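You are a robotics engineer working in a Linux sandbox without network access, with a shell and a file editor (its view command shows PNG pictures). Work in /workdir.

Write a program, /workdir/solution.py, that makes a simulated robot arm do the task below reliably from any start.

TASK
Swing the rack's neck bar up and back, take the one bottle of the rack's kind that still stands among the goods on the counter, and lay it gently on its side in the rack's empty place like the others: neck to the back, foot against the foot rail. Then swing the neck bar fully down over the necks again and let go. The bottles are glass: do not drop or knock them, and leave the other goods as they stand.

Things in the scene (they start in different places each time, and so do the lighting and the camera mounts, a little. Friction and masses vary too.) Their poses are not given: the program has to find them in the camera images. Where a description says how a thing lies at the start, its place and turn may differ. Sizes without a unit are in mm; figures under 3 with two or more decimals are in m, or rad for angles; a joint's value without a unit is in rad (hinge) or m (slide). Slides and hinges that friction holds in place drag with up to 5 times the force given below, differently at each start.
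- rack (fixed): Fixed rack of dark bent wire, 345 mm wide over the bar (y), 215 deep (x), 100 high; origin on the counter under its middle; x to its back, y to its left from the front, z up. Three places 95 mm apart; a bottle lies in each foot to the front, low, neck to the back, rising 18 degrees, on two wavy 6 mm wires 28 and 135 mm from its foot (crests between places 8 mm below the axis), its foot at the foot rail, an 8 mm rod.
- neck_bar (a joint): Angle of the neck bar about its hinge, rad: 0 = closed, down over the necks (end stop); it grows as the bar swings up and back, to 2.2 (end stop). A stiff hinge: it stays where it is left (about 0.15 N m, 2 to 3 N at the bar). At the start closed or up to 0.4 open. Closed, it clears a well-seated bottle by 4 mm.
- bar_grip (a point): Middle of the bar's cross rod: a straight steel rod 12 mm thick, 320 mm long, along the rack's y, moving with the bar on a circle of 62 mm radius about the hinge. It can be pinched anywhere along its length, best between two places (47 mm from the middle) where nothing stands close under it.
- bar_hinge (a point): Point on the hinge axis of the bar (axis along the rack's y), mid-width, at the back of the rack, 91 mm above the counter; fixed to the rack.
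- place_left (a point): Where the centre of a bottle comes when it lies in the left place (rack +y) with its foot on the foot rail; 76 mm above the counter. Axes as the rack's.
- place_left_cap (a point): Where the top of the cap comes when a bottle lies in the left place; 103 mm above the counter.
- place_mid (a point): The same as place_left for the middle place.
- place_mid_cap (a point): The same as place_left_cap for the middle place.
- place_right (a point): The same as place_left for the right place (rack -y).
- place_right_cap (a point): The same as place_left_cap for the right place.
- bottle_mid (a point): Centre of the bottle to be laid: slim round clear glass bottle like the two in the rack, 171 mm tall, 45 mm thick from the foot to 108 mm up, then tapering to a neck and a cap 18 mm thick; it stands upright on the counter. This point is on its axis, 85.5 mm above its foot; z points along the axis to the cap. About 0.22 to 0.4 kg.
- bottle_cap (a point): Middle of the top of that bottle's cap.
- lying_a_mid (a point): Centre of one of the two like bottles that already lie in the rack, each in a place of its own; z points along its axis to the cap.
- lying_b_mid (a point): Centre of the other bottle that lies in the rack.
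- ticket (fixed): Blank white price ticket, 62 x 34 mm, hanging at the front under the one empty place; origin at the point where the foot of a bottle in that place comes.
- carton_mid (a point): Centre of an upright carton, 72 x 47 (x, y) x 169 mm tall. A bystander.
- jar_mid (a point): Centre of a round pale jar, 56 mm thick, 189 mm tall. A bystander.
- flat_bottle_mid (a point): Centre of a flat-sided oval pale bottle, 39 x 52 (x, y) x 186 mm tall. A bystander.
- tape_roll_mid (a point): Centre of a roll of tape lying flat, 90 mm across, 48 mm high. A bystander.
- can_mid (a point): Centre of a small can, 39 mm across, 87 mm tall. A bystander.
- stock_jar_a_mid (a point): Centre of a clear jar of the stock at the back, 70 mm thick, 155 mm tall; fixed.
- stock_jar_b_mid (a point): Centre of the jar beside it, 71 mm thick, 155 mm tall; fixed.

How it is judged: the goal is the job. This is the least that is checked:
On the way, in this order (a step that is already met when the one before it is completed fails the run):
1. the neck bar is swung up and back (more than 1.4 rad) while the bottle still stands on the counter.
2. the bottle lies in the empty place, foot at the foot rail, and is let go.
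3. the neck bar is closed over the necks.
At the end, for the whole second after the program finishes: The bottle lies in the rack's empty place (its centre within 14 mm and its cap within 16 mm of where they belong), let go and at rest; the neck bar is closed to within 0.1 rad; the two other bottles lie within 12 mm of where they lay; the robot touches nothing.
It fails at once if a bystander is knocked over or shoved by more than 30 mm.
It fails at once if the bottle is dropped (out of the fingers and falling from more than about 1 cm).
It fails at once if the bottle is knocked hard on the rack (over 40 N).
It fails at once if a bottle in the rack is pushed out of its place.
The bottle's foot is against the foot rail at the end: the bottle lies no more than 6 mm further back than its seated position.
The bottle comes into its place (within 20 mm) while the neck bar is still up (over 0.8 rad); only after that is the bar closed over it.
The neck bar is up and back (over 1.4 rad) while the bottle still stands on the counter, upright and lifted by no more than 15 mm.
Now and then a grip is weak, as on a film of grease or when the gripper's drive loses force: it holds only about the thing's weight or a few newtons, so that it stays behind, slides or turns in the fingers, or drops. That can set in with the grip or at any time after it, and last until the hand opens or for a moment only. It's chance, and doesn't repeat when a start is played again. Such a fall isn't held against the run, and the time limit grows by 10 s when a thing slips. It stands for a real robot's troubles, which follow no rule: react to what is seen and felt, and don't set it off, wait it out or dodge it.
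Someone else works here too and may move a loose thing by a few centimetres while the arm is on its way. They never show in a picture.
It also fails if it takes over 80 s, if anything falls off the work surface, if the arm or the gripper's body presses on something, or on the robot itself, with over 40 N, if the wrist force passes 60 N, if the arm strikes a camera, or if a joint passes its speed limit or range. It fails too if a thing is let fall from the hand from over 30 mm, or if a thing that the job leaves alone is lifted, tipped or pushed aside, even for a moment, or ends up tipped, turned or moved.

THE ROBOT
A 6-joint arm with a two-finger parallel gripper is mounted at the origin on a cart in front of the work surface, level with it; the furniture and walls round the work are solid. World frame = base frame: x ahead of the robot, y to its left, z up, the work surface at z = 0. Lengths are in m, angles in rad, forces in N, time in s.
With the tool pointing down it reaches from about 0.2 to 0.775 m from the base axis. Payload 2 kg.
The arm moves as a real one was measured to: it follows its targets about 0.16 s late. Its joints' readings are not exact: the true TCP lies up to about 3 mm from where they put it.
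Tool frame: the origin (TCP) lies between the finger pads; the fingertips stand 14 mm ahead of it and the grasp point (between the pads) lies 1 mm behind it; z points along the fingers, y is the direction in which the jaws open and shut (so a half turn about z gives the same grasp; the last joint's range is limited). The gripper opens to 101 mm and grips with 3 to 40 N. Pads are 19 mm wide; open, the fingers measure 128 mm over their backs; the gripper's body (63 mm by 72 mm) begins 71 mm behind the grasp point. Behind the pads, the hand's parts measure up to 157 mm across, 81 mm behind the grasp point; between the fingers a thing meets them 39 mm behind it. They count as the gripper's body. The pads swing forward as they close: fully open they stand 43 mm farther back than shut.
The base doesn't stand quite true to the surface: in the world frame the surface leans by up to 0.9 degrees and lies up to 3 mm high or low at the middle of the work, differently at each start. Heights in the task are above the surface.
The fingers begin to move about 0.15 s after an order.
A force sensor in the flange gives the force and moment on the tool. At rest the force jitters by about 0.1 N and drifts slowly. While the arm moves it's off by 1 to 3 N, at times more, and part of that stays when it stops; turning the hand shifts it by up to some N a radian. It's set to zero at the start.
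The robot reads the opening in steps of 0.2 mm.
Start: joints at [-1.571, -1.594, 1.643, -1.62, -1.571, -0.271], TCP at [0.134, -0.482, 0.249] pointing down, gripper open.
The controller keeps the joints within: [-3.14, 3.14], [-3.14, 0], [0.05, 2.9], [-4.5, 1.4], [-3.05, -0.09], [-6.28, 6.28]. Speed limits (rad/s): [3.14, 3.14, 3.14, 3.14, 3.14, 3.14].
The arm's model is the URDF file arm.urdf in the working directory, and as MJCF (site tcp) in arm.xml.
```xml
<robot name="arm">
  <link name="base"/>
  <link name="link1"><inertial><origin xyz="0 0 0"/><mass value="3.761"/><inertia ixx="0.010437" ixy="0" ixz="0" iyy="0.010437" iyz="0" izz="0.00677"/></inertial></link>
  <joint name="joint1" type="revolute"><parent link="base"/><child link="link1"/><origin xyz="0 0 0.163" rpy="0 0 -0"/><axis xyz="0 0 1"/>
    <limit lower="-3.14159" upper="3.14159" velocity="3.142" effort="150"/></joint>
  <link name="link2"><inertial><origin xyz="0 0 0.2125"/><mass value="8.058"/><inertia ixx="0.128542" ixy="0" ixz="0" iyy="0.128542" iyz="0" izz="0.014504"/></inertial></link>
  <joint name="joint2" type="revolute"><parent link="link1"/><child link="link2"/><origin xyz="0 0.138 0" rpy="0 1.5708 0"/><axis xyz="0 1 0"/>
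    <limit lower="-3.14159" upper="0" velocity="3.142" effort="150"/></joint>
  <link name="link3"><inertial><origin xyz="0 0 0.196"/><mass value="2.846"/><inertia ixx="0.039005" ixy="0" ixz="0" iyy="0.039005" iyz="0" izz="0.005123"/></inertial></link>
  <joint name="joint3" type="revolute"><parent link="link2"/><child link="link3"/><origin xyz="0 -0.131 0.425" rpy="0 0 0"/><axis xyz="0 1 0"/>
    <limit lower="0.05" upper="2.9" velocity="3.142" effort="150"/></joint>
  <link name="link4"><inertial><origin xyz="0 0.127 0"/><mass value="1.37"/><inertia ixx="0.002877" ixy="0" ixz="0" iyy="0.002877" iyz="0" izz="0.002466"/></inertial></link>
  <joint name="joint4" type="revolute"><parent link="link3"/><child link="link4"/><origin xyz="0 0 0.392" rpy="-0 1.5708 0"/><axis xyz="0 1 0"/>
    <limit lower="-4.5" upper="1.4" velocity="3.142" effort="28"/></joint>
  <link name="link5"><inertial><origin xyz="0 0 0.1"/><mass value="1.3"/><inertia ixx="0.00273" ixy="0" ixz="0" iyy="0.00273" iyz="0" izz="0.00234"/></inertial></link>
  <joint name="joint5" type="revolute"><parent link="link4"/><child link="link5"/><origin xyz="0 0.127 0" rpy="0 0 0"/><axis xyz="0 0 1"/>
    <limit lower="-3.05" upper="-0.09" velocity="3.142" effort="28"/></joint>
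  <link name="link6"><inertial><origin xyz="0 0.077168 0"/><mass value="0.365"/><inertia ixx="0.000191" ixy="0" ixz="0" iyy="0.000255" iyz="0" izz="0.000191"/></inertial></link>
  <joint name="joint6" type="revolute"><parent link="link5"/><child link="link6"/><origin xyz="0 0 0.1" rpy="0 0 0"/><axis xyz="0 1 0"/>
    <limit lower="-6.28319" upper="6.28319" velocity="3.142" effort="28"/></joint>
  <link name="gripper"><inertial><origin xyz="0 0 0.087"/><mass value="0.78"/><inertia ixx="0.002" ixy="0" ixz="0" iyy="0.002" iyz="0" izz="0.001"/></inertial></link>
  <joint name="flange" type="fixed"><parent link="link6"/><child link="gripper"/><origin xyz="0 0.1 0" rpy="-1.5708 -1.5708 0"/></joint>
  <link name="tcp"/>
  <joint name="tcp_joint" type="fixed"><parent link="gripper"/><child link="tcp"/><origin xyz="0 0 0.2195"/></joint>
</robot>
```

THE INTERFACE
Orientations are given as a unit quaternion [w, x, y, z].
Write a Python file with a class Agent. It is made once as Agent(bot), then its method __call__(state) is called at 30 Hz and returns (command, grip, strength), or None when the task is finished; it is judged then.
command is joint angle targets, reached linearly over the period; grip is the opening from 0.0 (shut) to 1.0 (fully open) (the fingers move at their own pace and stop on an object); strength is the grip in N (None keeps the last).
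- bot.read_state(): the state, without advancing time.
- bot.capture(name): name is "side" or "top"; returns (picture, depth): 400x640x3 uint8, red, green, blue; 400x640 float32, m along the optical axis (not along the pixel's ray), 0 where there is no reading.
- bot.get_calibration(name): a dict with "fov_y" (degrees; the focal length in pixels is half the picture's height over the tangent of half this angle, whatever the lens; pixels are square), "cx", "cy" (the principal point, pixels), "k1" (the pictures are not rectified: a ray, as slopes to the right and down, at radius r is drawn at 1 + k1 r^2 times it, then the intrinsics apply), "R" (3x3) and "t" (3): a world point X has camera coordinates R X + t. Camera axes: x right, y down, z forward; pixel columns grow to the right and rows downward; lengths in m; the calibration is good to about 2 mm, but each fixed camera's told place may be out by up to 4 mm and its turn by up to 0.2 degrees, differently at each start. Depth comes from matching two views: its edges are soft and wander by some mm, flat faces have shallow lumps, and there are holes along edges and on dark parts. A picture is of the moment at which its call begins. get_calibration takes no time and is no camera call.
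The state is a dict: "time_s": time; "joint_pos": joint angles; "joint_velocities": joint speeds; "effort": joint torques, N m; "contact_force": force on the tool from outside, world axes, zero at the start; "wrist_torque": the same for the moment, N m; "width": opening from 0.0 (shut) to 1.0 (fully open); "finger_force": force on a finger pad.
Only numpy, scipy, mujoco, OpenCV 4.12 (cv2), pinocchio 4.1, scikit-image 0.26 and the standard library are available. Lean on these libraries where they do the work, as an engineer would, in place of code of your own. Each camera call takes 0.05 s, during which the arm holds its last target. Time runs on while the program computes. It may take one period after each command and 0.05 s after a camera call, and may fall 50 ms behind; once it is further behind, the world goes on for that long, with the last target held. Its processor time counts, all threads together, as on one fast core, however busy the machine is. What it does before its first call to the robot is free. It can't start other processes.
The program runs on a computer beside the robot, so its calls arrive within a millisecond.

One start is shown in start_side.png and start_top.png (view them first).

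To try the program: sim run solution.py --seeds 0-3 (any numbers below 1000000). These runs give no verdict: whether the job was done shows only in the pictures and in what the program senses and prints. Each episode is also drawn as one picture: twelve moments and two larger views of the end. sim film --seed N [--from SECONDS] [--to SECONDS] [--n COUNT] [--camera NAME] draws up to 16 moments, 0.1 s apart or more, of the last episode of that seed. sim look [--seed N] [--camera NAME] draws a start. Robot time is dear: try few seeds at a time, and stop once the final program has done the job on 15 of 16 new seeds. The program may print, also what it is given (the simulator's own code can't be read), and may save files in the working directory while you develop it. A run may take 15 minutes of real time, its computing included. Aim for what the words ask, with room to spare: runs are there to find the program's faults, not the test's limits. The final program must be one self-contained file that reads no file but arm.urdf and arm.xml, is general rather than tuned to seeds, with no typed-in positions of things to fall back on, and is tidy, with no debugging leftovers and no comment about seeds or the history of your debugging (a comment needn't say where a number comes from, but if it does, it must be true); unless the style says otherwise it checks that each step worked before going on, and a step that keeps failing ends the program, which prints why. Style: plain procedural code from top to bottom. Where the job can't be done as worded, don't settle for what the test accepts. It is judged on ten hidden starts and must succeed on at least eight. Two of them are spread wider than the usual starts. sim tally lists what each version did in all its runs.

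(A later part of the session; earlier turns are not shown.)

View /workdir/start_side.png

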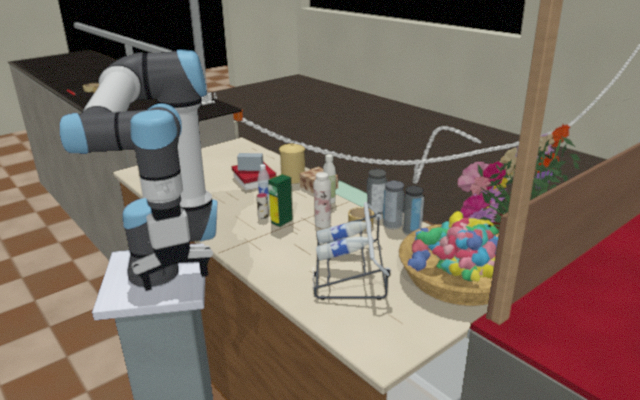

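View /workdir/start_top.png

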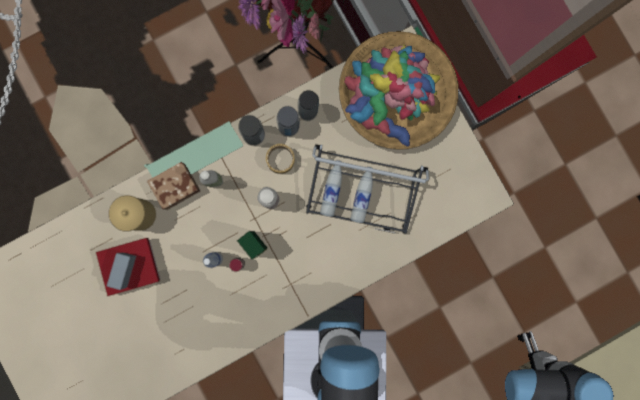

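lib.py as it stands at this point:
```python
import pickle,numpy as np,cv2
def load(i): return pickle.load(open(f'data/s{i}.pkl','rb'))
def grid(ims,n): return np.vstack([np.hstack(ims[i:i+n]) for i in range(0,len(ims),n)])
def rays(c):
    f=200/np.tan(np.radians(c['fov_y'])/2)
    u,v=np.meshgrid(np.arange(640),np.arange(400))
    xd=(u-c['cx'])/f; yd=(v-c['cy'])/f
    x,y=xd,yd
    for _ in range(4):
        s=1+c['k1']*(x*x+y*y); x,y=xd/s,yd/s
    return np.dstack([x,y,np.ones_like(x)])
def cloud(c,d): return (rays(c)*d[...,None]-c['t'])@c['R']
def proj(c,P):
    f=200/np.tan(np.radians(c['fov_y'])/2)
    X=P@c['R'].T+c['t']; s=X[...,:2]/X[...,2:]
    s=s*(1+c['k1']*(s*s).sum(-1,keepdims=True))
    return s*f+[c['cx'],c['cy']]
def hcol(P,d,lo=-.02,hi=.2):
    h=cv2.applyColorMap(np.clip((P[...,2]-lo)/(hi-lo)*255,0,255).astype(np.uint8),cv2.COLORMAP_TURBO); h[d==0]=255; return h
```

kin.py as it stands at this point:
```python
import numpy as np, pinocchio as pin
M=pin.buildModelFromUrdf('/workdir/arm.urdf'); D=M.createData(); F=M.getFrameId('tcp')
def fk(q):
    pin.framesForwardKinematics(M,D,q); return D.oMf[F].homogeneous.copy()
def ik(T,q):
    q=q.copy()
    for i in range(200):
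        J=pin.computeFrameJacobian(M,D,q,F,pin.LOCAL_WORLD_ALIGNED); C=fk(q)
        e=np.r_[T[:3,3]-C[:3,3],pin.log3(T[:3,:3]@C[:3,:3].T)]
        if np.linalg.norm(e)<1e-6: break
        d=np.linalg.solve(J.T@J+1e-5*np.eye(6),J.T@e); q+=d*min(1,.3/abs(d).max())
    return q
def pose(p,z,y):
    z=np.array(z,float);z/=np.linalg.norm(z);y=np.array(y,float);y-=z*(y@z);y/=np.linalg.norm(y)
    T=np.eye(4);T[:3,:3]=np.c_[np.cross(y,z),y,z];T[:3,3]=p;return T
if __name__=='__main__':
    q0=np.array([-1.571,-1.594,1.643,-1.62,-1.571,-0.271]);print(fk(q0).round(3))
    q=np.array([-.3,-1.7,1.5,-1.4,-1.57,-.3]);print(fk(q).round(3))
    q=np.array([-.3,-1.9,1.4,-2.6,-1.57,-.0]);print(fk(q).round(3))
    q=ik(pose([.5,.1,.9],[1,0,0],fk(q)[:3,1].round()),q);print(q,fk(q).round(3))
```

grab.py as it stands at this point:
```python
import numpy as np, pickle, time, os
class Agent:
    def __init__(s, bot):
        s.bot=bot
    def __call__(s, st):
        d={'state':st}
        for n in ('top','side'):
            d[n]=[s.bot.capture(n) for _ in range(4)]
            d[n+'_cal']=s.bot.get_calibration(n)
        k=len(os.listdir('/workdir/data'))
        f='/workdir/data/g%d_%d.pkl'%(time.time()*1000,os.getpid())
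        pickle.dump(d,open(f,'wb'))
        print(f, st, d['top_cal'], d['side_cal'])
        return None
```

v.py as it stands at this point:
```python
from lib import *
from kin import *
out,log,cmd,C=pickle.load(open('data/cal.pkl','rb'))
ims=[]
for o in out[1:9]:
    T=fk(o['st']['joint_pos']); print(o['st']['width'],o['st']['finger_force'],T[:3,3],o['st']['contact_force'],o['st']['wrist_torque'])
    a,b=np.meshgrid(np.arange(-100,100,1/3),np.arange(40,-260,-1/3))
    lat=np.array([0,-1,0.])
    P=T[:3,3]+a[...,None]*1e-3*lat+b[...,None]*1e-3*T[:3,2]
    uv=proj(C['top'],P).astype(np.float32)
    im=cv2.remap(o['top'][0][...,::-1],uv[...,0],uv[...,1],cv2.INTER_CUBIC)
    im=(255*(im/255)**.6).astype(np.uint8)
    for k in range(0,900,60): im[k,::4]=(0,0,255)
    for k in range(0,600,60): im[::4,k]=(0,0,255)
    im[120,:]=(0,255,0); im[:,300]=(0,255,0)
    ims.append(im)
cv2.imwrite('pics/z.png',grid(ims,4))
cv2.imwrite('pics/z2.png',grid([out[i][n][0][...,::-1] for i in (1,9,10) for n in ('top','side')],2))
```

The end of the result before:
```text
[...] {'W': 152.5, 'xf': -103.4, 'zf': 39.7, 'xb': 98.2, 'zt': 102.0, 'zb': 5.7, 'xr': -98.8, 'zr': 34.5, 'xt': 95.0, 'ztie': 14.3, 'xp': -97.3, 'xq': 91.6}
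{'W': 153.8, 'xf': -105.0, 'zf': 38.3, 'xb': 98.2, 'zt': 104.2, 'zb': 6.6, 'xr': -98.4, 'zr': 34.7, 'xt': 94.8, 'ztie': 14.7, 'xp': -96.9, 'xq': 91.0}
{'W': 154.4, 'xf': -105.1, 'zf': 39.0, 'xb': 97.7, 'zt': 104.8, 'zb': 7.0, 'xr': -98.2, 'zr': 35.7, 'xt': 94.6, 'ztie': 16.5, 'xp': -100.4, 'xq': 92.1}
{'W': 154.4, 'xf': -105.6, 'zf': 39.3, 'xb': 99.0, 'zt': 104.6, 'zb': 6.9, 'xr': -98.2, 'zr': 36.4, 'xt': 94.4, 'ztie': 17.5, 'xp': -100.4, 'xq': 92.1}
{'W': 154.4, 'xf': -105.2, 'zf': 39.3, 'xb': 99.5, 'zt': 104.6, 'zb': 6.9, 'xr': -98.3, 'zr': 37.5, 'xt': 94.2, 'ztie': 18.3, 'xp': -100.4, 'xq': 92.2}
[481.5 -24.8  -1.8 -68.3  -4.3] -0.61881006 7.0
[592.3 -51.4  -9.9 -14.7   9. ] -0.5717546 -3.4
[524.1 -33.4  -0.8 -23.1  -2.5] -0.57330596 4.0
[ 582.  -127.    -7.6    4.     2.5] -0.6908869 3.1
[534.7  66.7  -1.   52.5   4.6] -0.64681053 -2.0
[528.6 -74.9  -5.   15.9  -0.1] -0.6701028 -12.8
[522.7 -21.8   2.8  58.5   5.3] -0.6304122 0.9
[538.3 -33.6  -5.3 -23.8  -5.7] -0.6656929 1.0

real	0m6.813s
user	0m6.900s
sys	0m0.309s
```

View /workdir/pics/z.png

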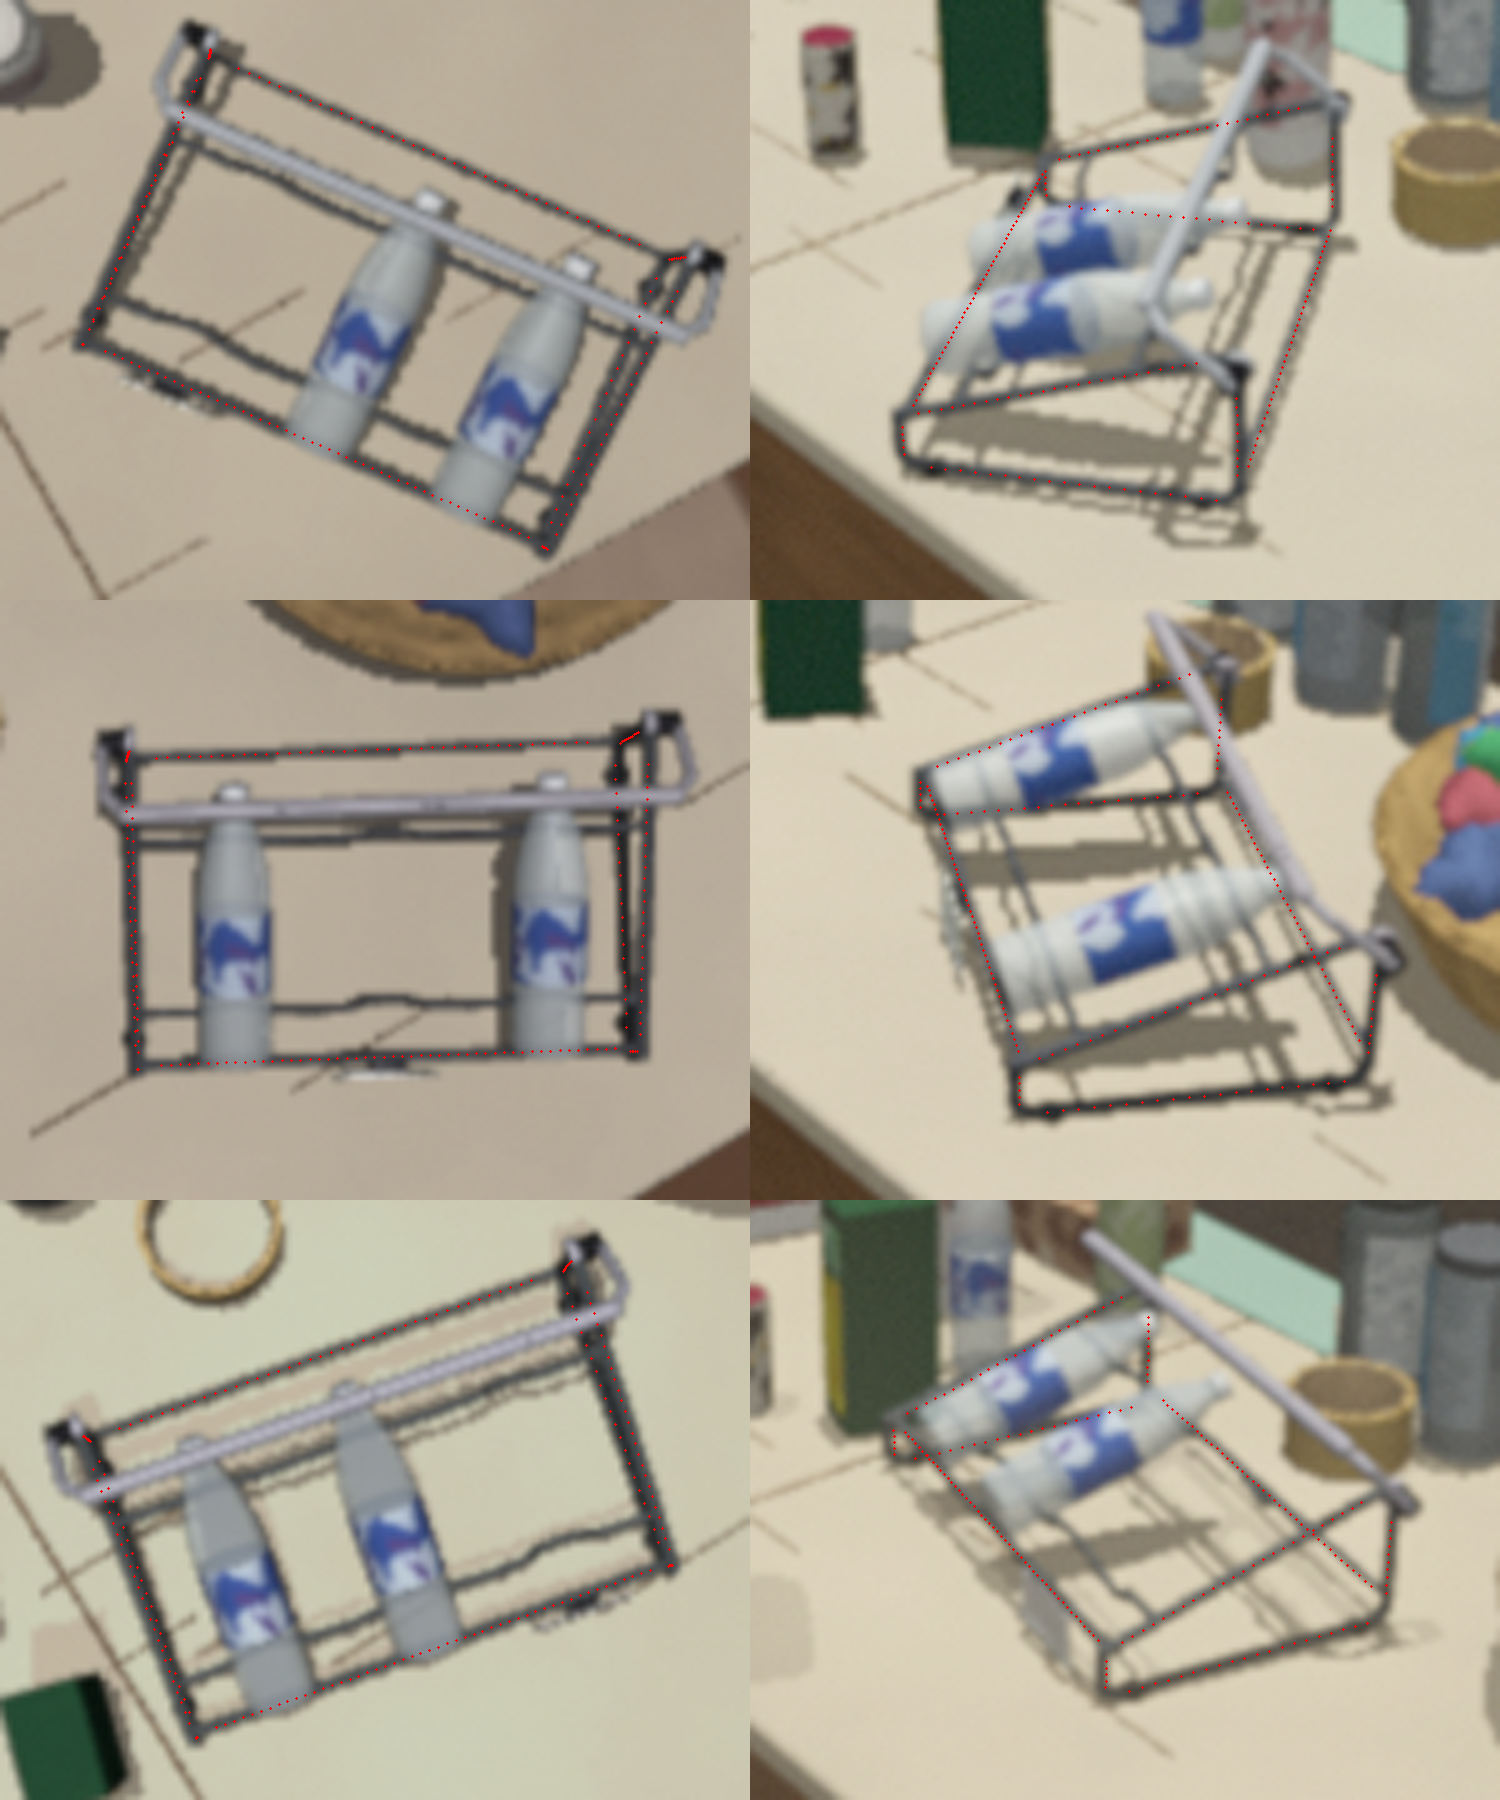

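```bash
cd /workdir; cat > geo2.py <<'E'
from lib import *
from scipy.ndimage import map_coordinates as mc
np.set_printoptions(suppress=True,precision=1,linewidth=150)
g,PS=pickle.load(open('data/geo.pkl','rb'))
top=[];side=[];ims=[]
for i in range(8):
    S=load(i);p,(R,t)=PS[i];t=t+[0,0,.003]
    I={n:np.mean([x[0] for x in S[n]],0).astype(np.float32) for n in('top','side')}
    def samp(n,P,im=None):
        uv=proj(S[n+'_cal'],P*1e-3@R.T+t)+([p[4]/3,0] if n=='side' else 0); uv=uv.astype(np.float32)
        return cv2.remap(I[n] if im is None else im,uv[...,0],uv[...,1],cv2.INTER_CUBIC)
    y,x=np.meshgrid(np.arange(190,-190,-.5),np.arange(130,-130,-.5))
    top.append(samp('top',np.dstack([x,y,91+0*x])))
    x,z=np.meshgrid(np.arange(-130,130,.25),np.arange(160,-10,-.25))
    side.append(samp('side',np.dstack([x,-165+0*x,z])))
    X,Z=np.meshgrid(np.arange(20,90,.5),np.arange(100,165,.5));sc=0
    for n in I:
        ch=(I[n][...,2]-(I[n][...,0]+I[n][...,1])/2)+.15*I[n].mean(2);ch=cv2.GaussianBlur(ch,(0,0),1)-cv2.GaussianBlur(ch,(0,0),3)
        sc=sc+sum(samp(n,np.dstack([X,y+0*X,Z]),ch) for y in np.arange(-150,151,6))
    k=sc.argmax();print(i,X.flat[k],Z.flat[k])
a=np.mean(top,0)[...,::-1].astype(np.uint8).copy();a=cv2.resize(a,None,fx=2,fy=2)
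a[40::80,::4]=(0,0,255);a[::4,40::80]=(0,0,255);a[520]=(0,255,0);a[:,760]=(0,255,0)
b=np.mean(side,0)[...,::-1].astype(np.uint8).copy();b[::80,::4]=(0,0,255);b[::4,40::80]=(0,0,255);b[640]=(0,255,0);b[:,520]=(0,255,0)
cv2.imwrite('pics/z.png',np.vstack([a,np.pad(b,((0,0),(0,480),(0,0)))]))
E
python3 geo2.py
```

View /workdir/pics/z.png

```text
0 45.0 131.0
1 44.0 117.5
2 47.0 137.0
3 47.5 131.0
4 53.0 136.0
5 43.5 130.5
6 42.0 121.5
7 47.0 136.0
```

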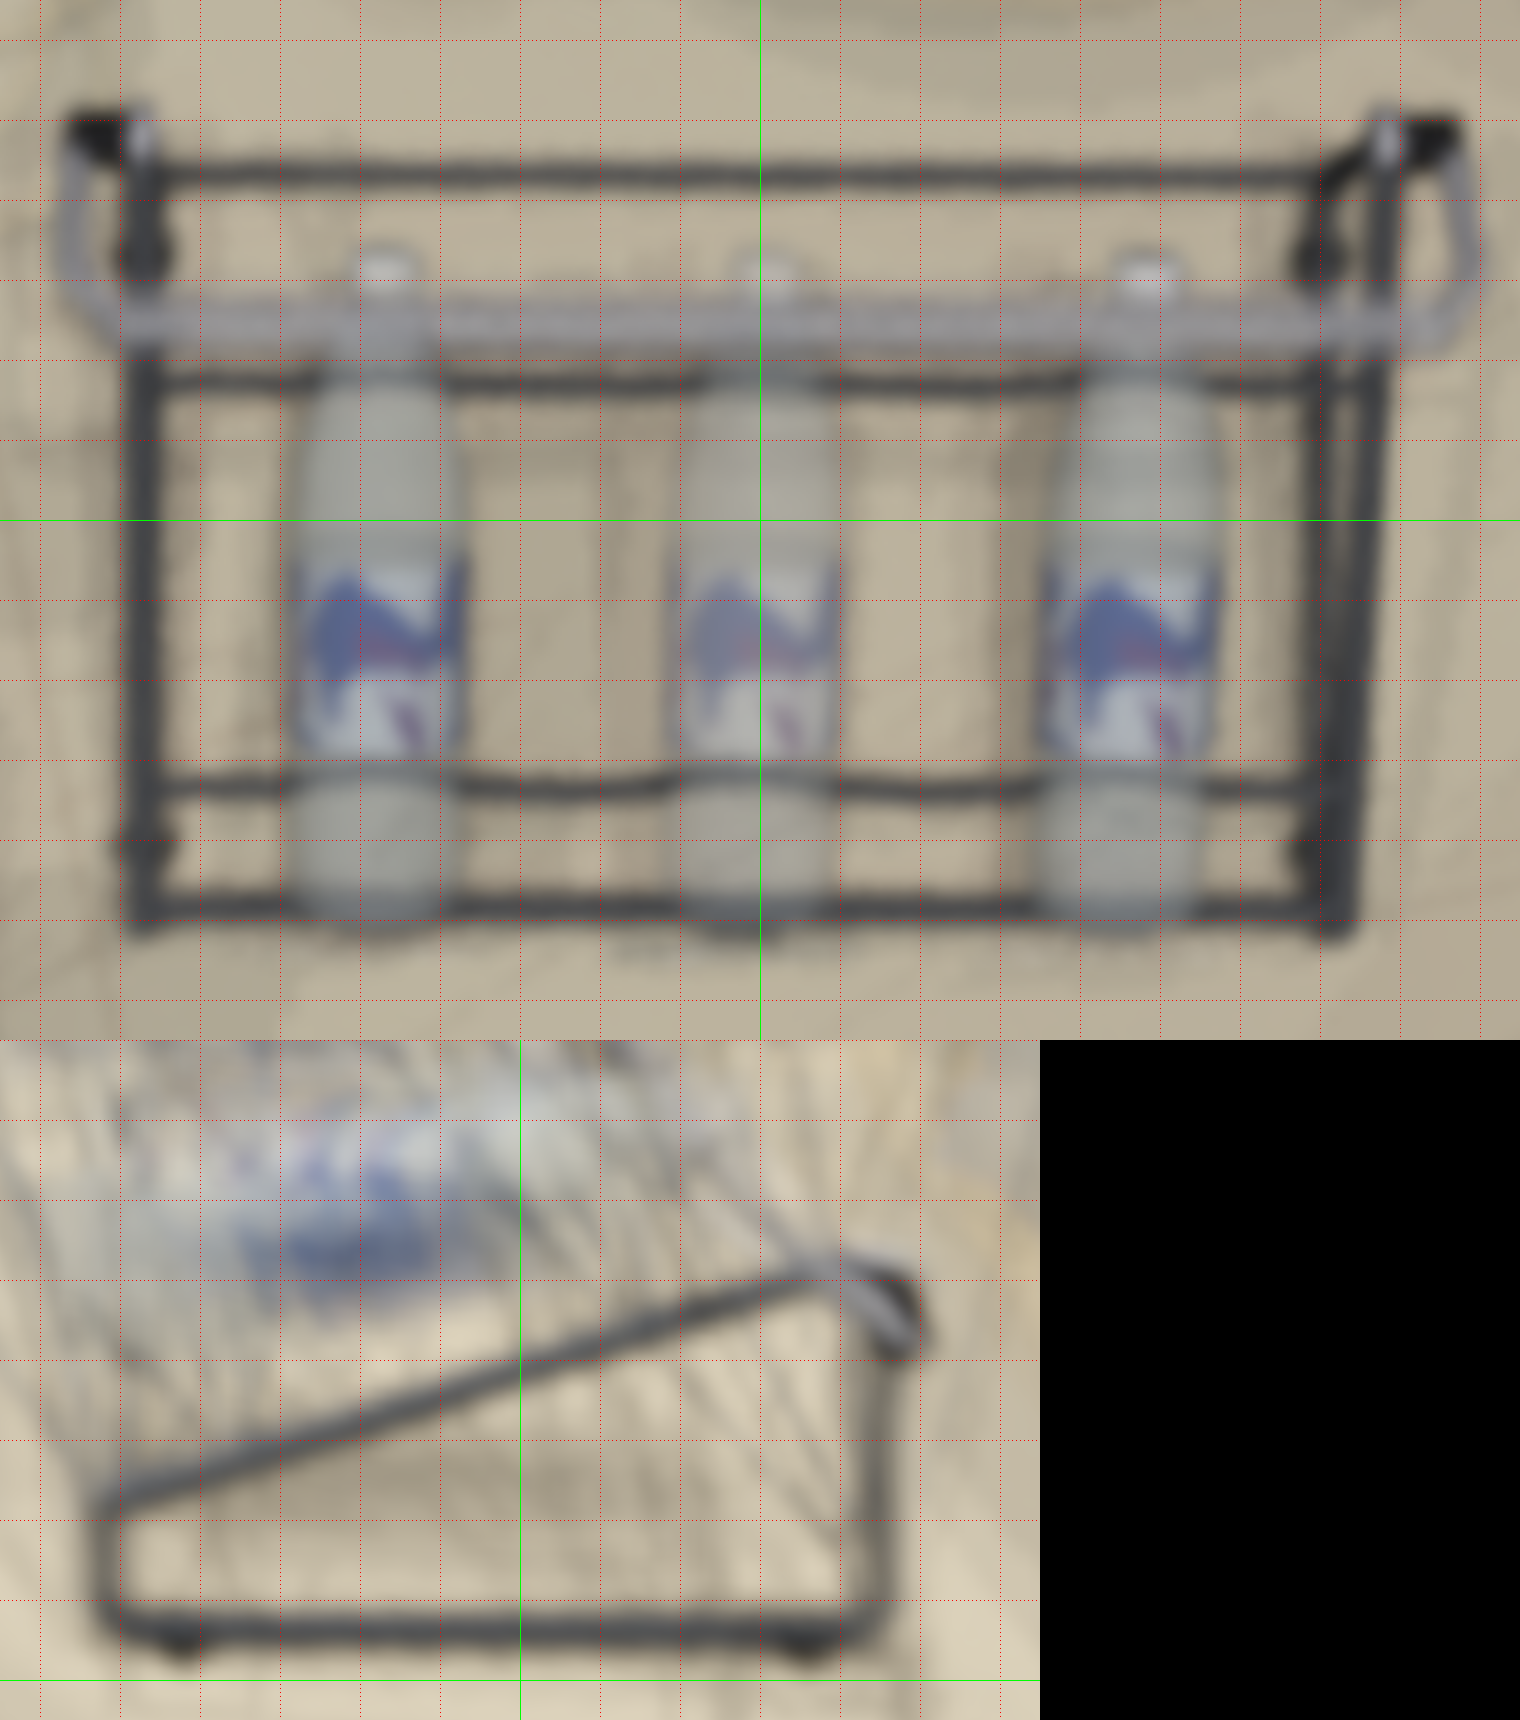

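```bash
cd /workdir; cat > plot.py <<'E'
import numpy as np,cv2
def plot(t,rows,fn,W=1800,H=200):
    out=[]
    for name,Y in rows:
        Y=np.asarray(Y,float).reshape(len(t),-1);im=np.full((H,W,3),255,np.uint8);lo,hi=Y.min(),Y.max()+1e-9
        X=((t-t[0])/(t[-1]-t[0])*(W-70)+65)
        for s in range(int(t[0])+1,int(t[-1])+1):
            x=int(np.interp(s,t,X));cv2.line(im,(x,0),(x,H),(225,225,225));cv2.putText(im,str(s),(x,H-3),0,.35,(0,0,0))
        for v in np.linspace(lo,hi,5):
            y=int(H-12-(v-lo)/(hi-lo)*(H-24));cv2.line(im,(60,y),(W,y),(225,225,225));cv2.putText(im,'%.3g'%v,(0,y+4),0,.4,(0,0,0))
        for k in range(Y.shape[1]):
            cv2.polylines(im,[np.c_[X,H-12-(Y[:,k]-lo)/(hi-lo)*(H-24)].astype(np.int32)],False,[(0,0,220),(0,150,0),(220,0,0),(0,0,0),(200,0,200),(0,160,200)][k],1,cv2.LINE_AA)
        cv2.putText(im,name,(70,14),0,.5,(0,0,0));im[-1]=0;out.append(im)
    cv2.imwrite(fn,np.vstack(out))
E
cat > v.py <<'E'
from lib import *
from kin import *
from plot import *
out,log,cmd,C=pickle.load(open('data/cal.pkl','rb'))
t=np.array([s['time_s'] for s in log]);A=lambda k:np.array([s[k] for s in log])
tc=np.array([c[0] for c in cmd]);qc=np.array([c[1] for c in cmd]);g=np.interp(t,tc,[c[2] for c in cmd])
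for lag in (.12,.16,.18,.2,.22):
    e=A('joint_pos')-np.array([np.interp(t-lag,tc,qc[:,j]) for j in range(6)]).T;print(lag,e.std(0))
Z=np.array([fk(q)[:3,2] for q in A('joint_pos')]);G=np.cross(Z,[0,0,-1]);m=(G*A('wrist_torque')).sum()/(G*G).sum();print(m)
plot(t,[('q',A('joint_pos')),('F',A('contact_force')),('T',A('wrist_torque')),('Tres',A('wrist_torque')-m*G),('w',np.c_[A('width'),g]),('ff',A('finger_force'))],'pics/z.png')
E
python3 v.py
```

View /workdir/pics/z.png

```text
0.12 [0.01834325 0.0042604  0.01232622 0.00871194 0.00948717 0.03912765]
0.16 [0.00681098 0.00161046 0.00462355 0.00323607 0.00355635 0.01470064]
0.18 [0.00163575 0.00054386 0.00139552 0.00077092 0.00104242 0.00452177]
0.2 [0.00517766 0.00130363 0.00365322 0.00244977 0.00278014 0.01162257]
0.22 [0.01087532 0.00259218 0.0074225  0.00515607 0.00568784 0.02357013]
1.7569116397272928
```

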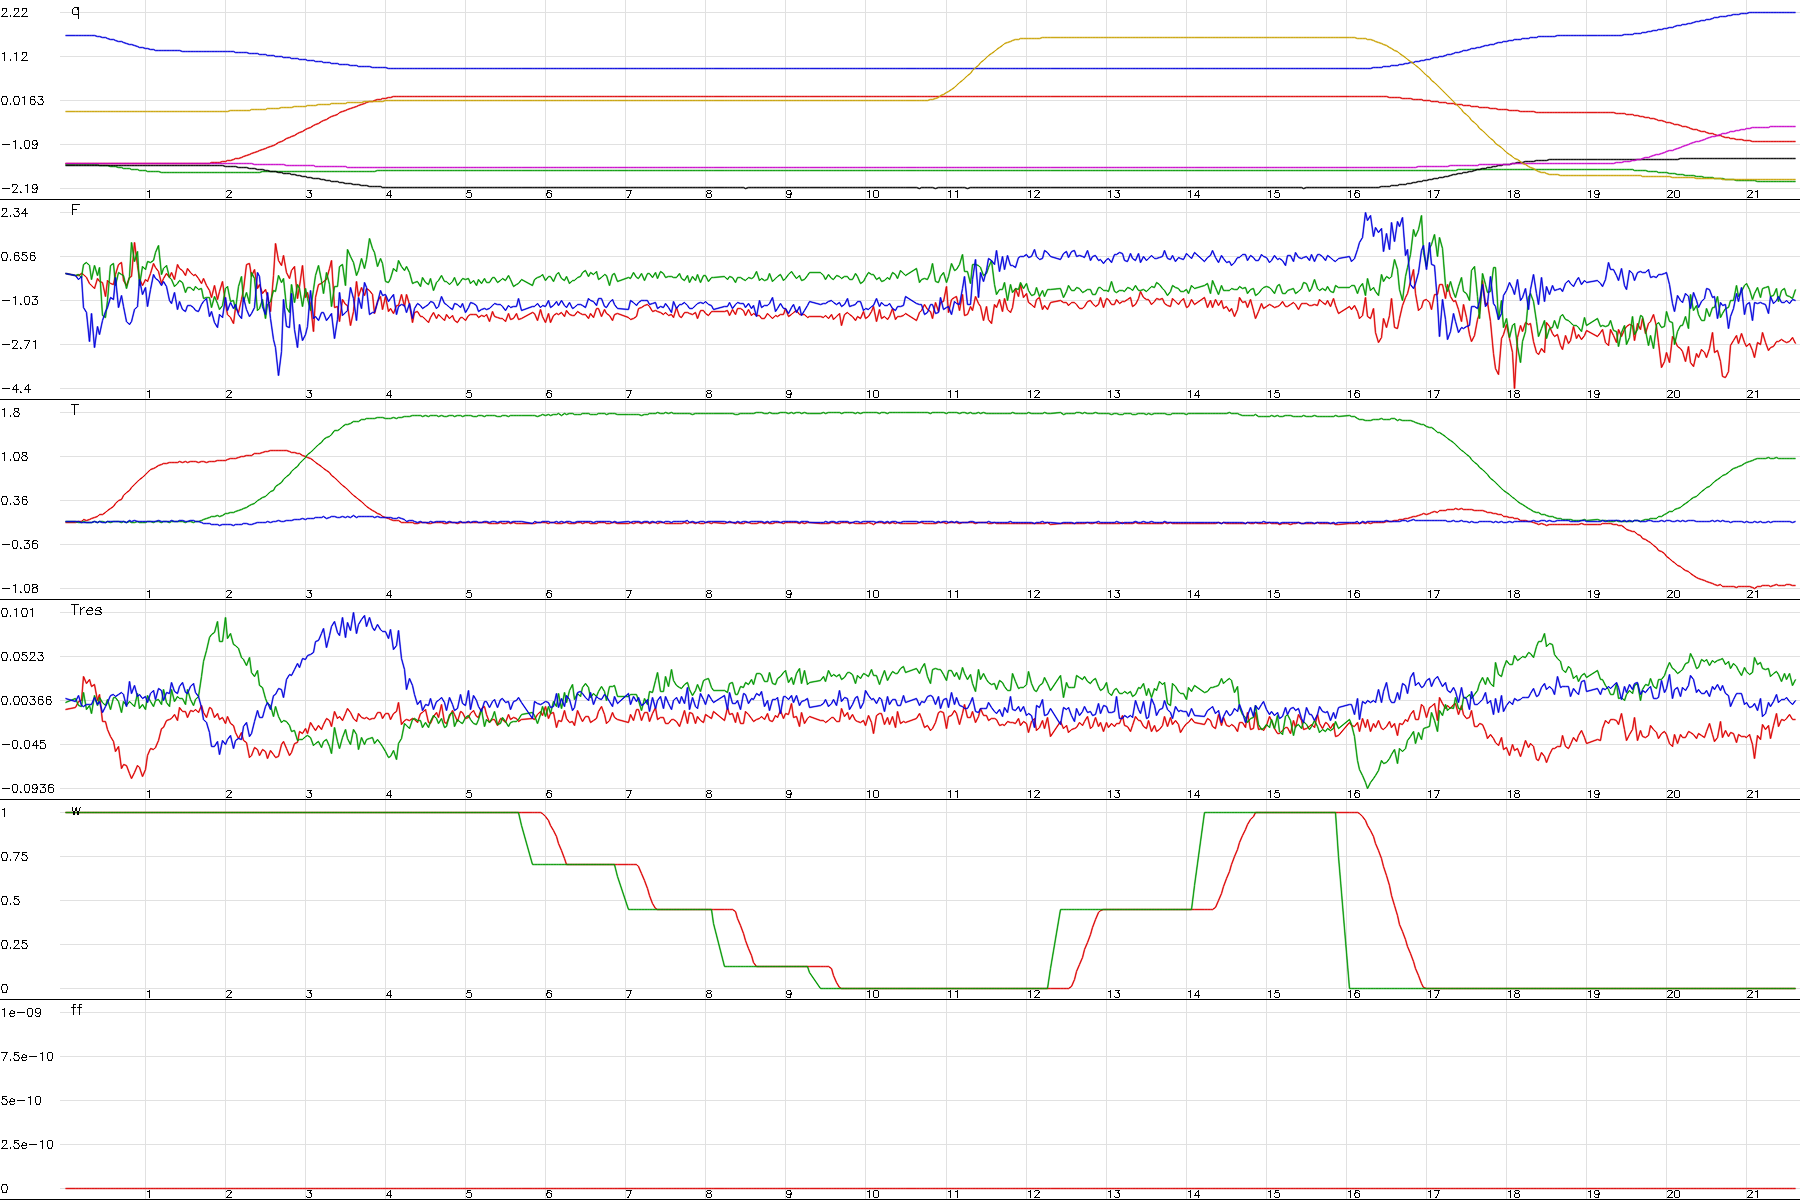

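```bash
cd /workdir; sed -i 's/range(4)/range(1)/; s/print(f, st.*/print(f)/' grab.py; sim run grab.py --seeds 8-19 | grep -E "^seed|pkl" | paste - - | awk '{gsub(":","",$2); system("mv "$NF" data/s"$2".pkl")}'; ls data; cat > v.py <<'E'
from lib import *
from skimage.feature import peak_local_max
rows=[]
for i in range(20):
    S=load(i);im,de=S['top'][0];P=cloud(S['top_cal'],de);h=np.where(de>0,P[...,2],0).astype(np.float32)
    h-=np.median(h[(abs(h)<.03)&(de>0)])
    h=cv2.medianBlur(h,3);pk=peak_local_max(cv2.GaussianBlur(h,(0,0),1),7,.145)
    r=[]
    for v,u in pk:
        p=P[v,u]
        if .15<p[0]<.76 and -.1<p[1]<.62 and h[v,u]<.21 and len(r)<5 and im[v,u].min()>70:
            c=cv2.resize(im[v-14:v+15,u-14:u+15,::-1],(174,174),interpolation=2);cv2.putText(c,'%d:%.0f %.2f %.2f'%(i,h[v,u]*1e3,p[0],p[1]),(2,12),0,.45,(0,0,255));r.append(c)
    rows+=r
rows+=[rows[0]*0]*(-len(rows)%10)
cv2.imwrite('pics/z.png',grid(rows,10))
cv2.imwrite('pics/tops.png',grid([load(i)['top'][0][0][60:330,90:480,::-1] for i in range(8,20)],4))
E
python3 v.py
```

View /workdir/pics/z.png

View /workdir/pics/tops.png

```text
cal.pkl
geo.pkl
s0.pkl
s1.pkl
s10.pkl
s11.pkl
s12.pkl
s13.pkl
s14.pkl
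s15.pkl
s16.pkl
s17.pkl
s18.pkl
s19.pkl
s2.pkl
s3.pkl
s4.pkl
s5.pkl
s6.pkl
s7.pkl
s8.pkl
s9.pkl
```

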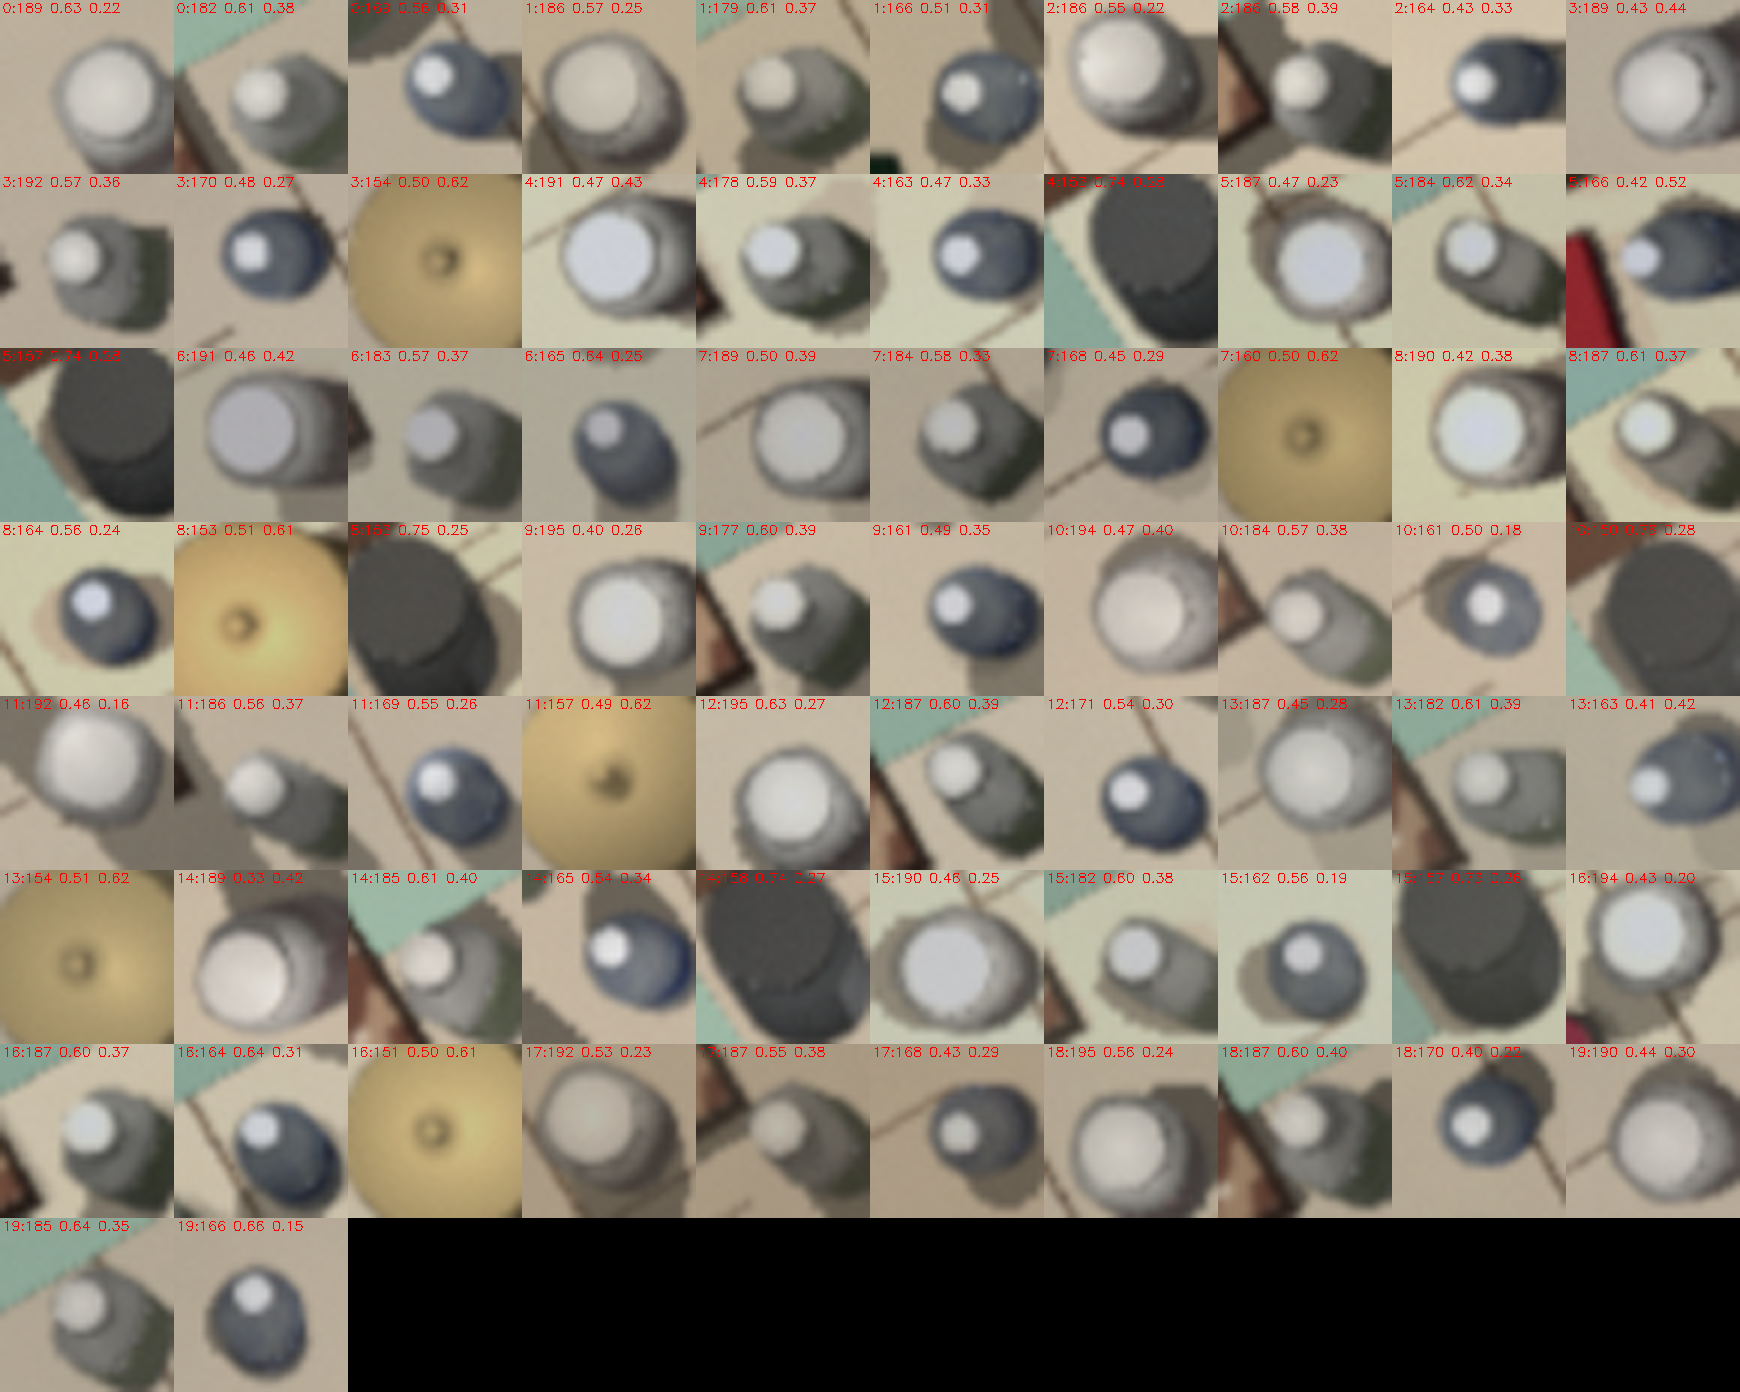

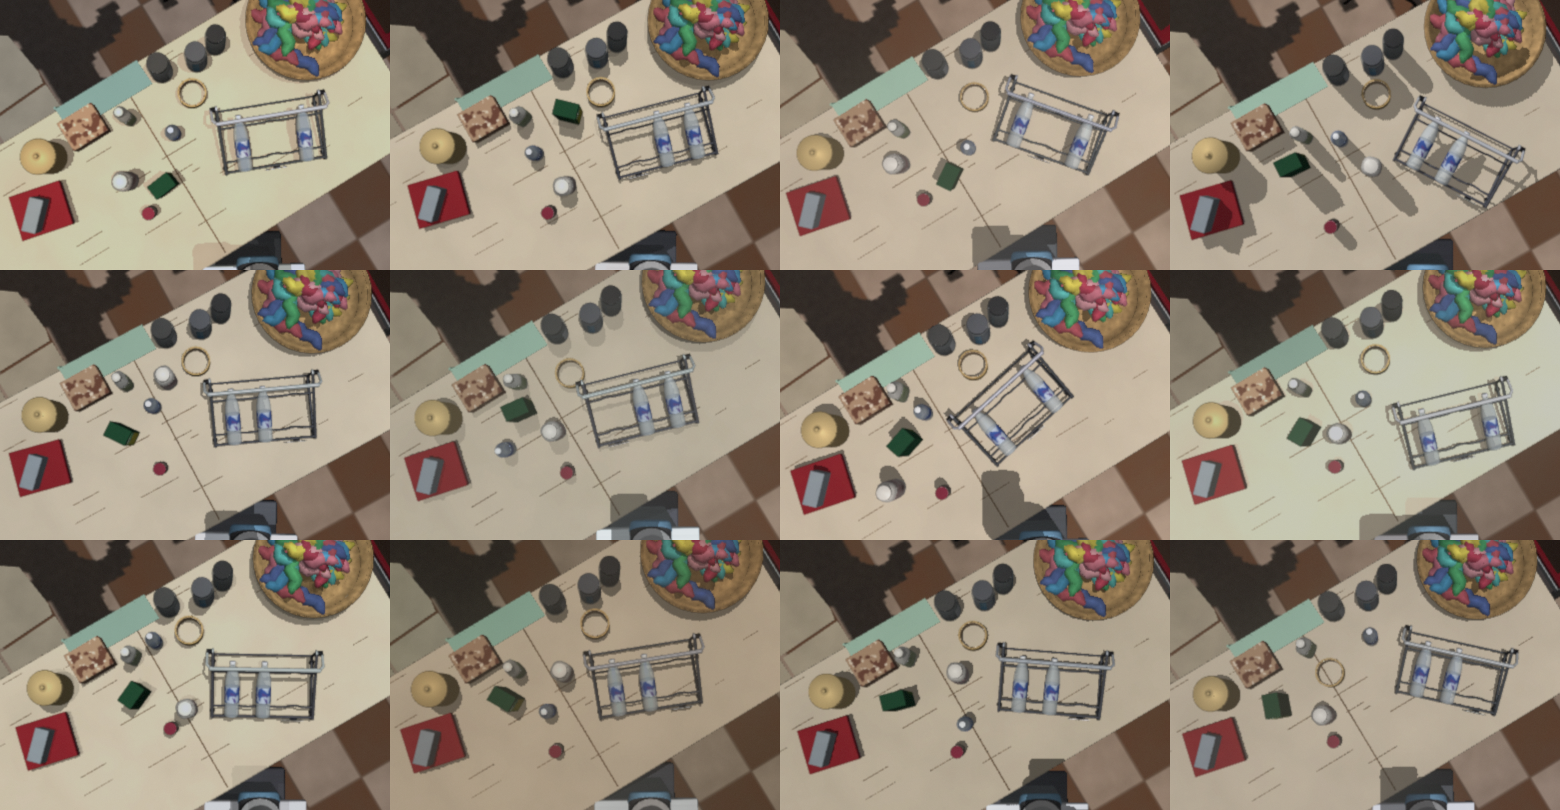

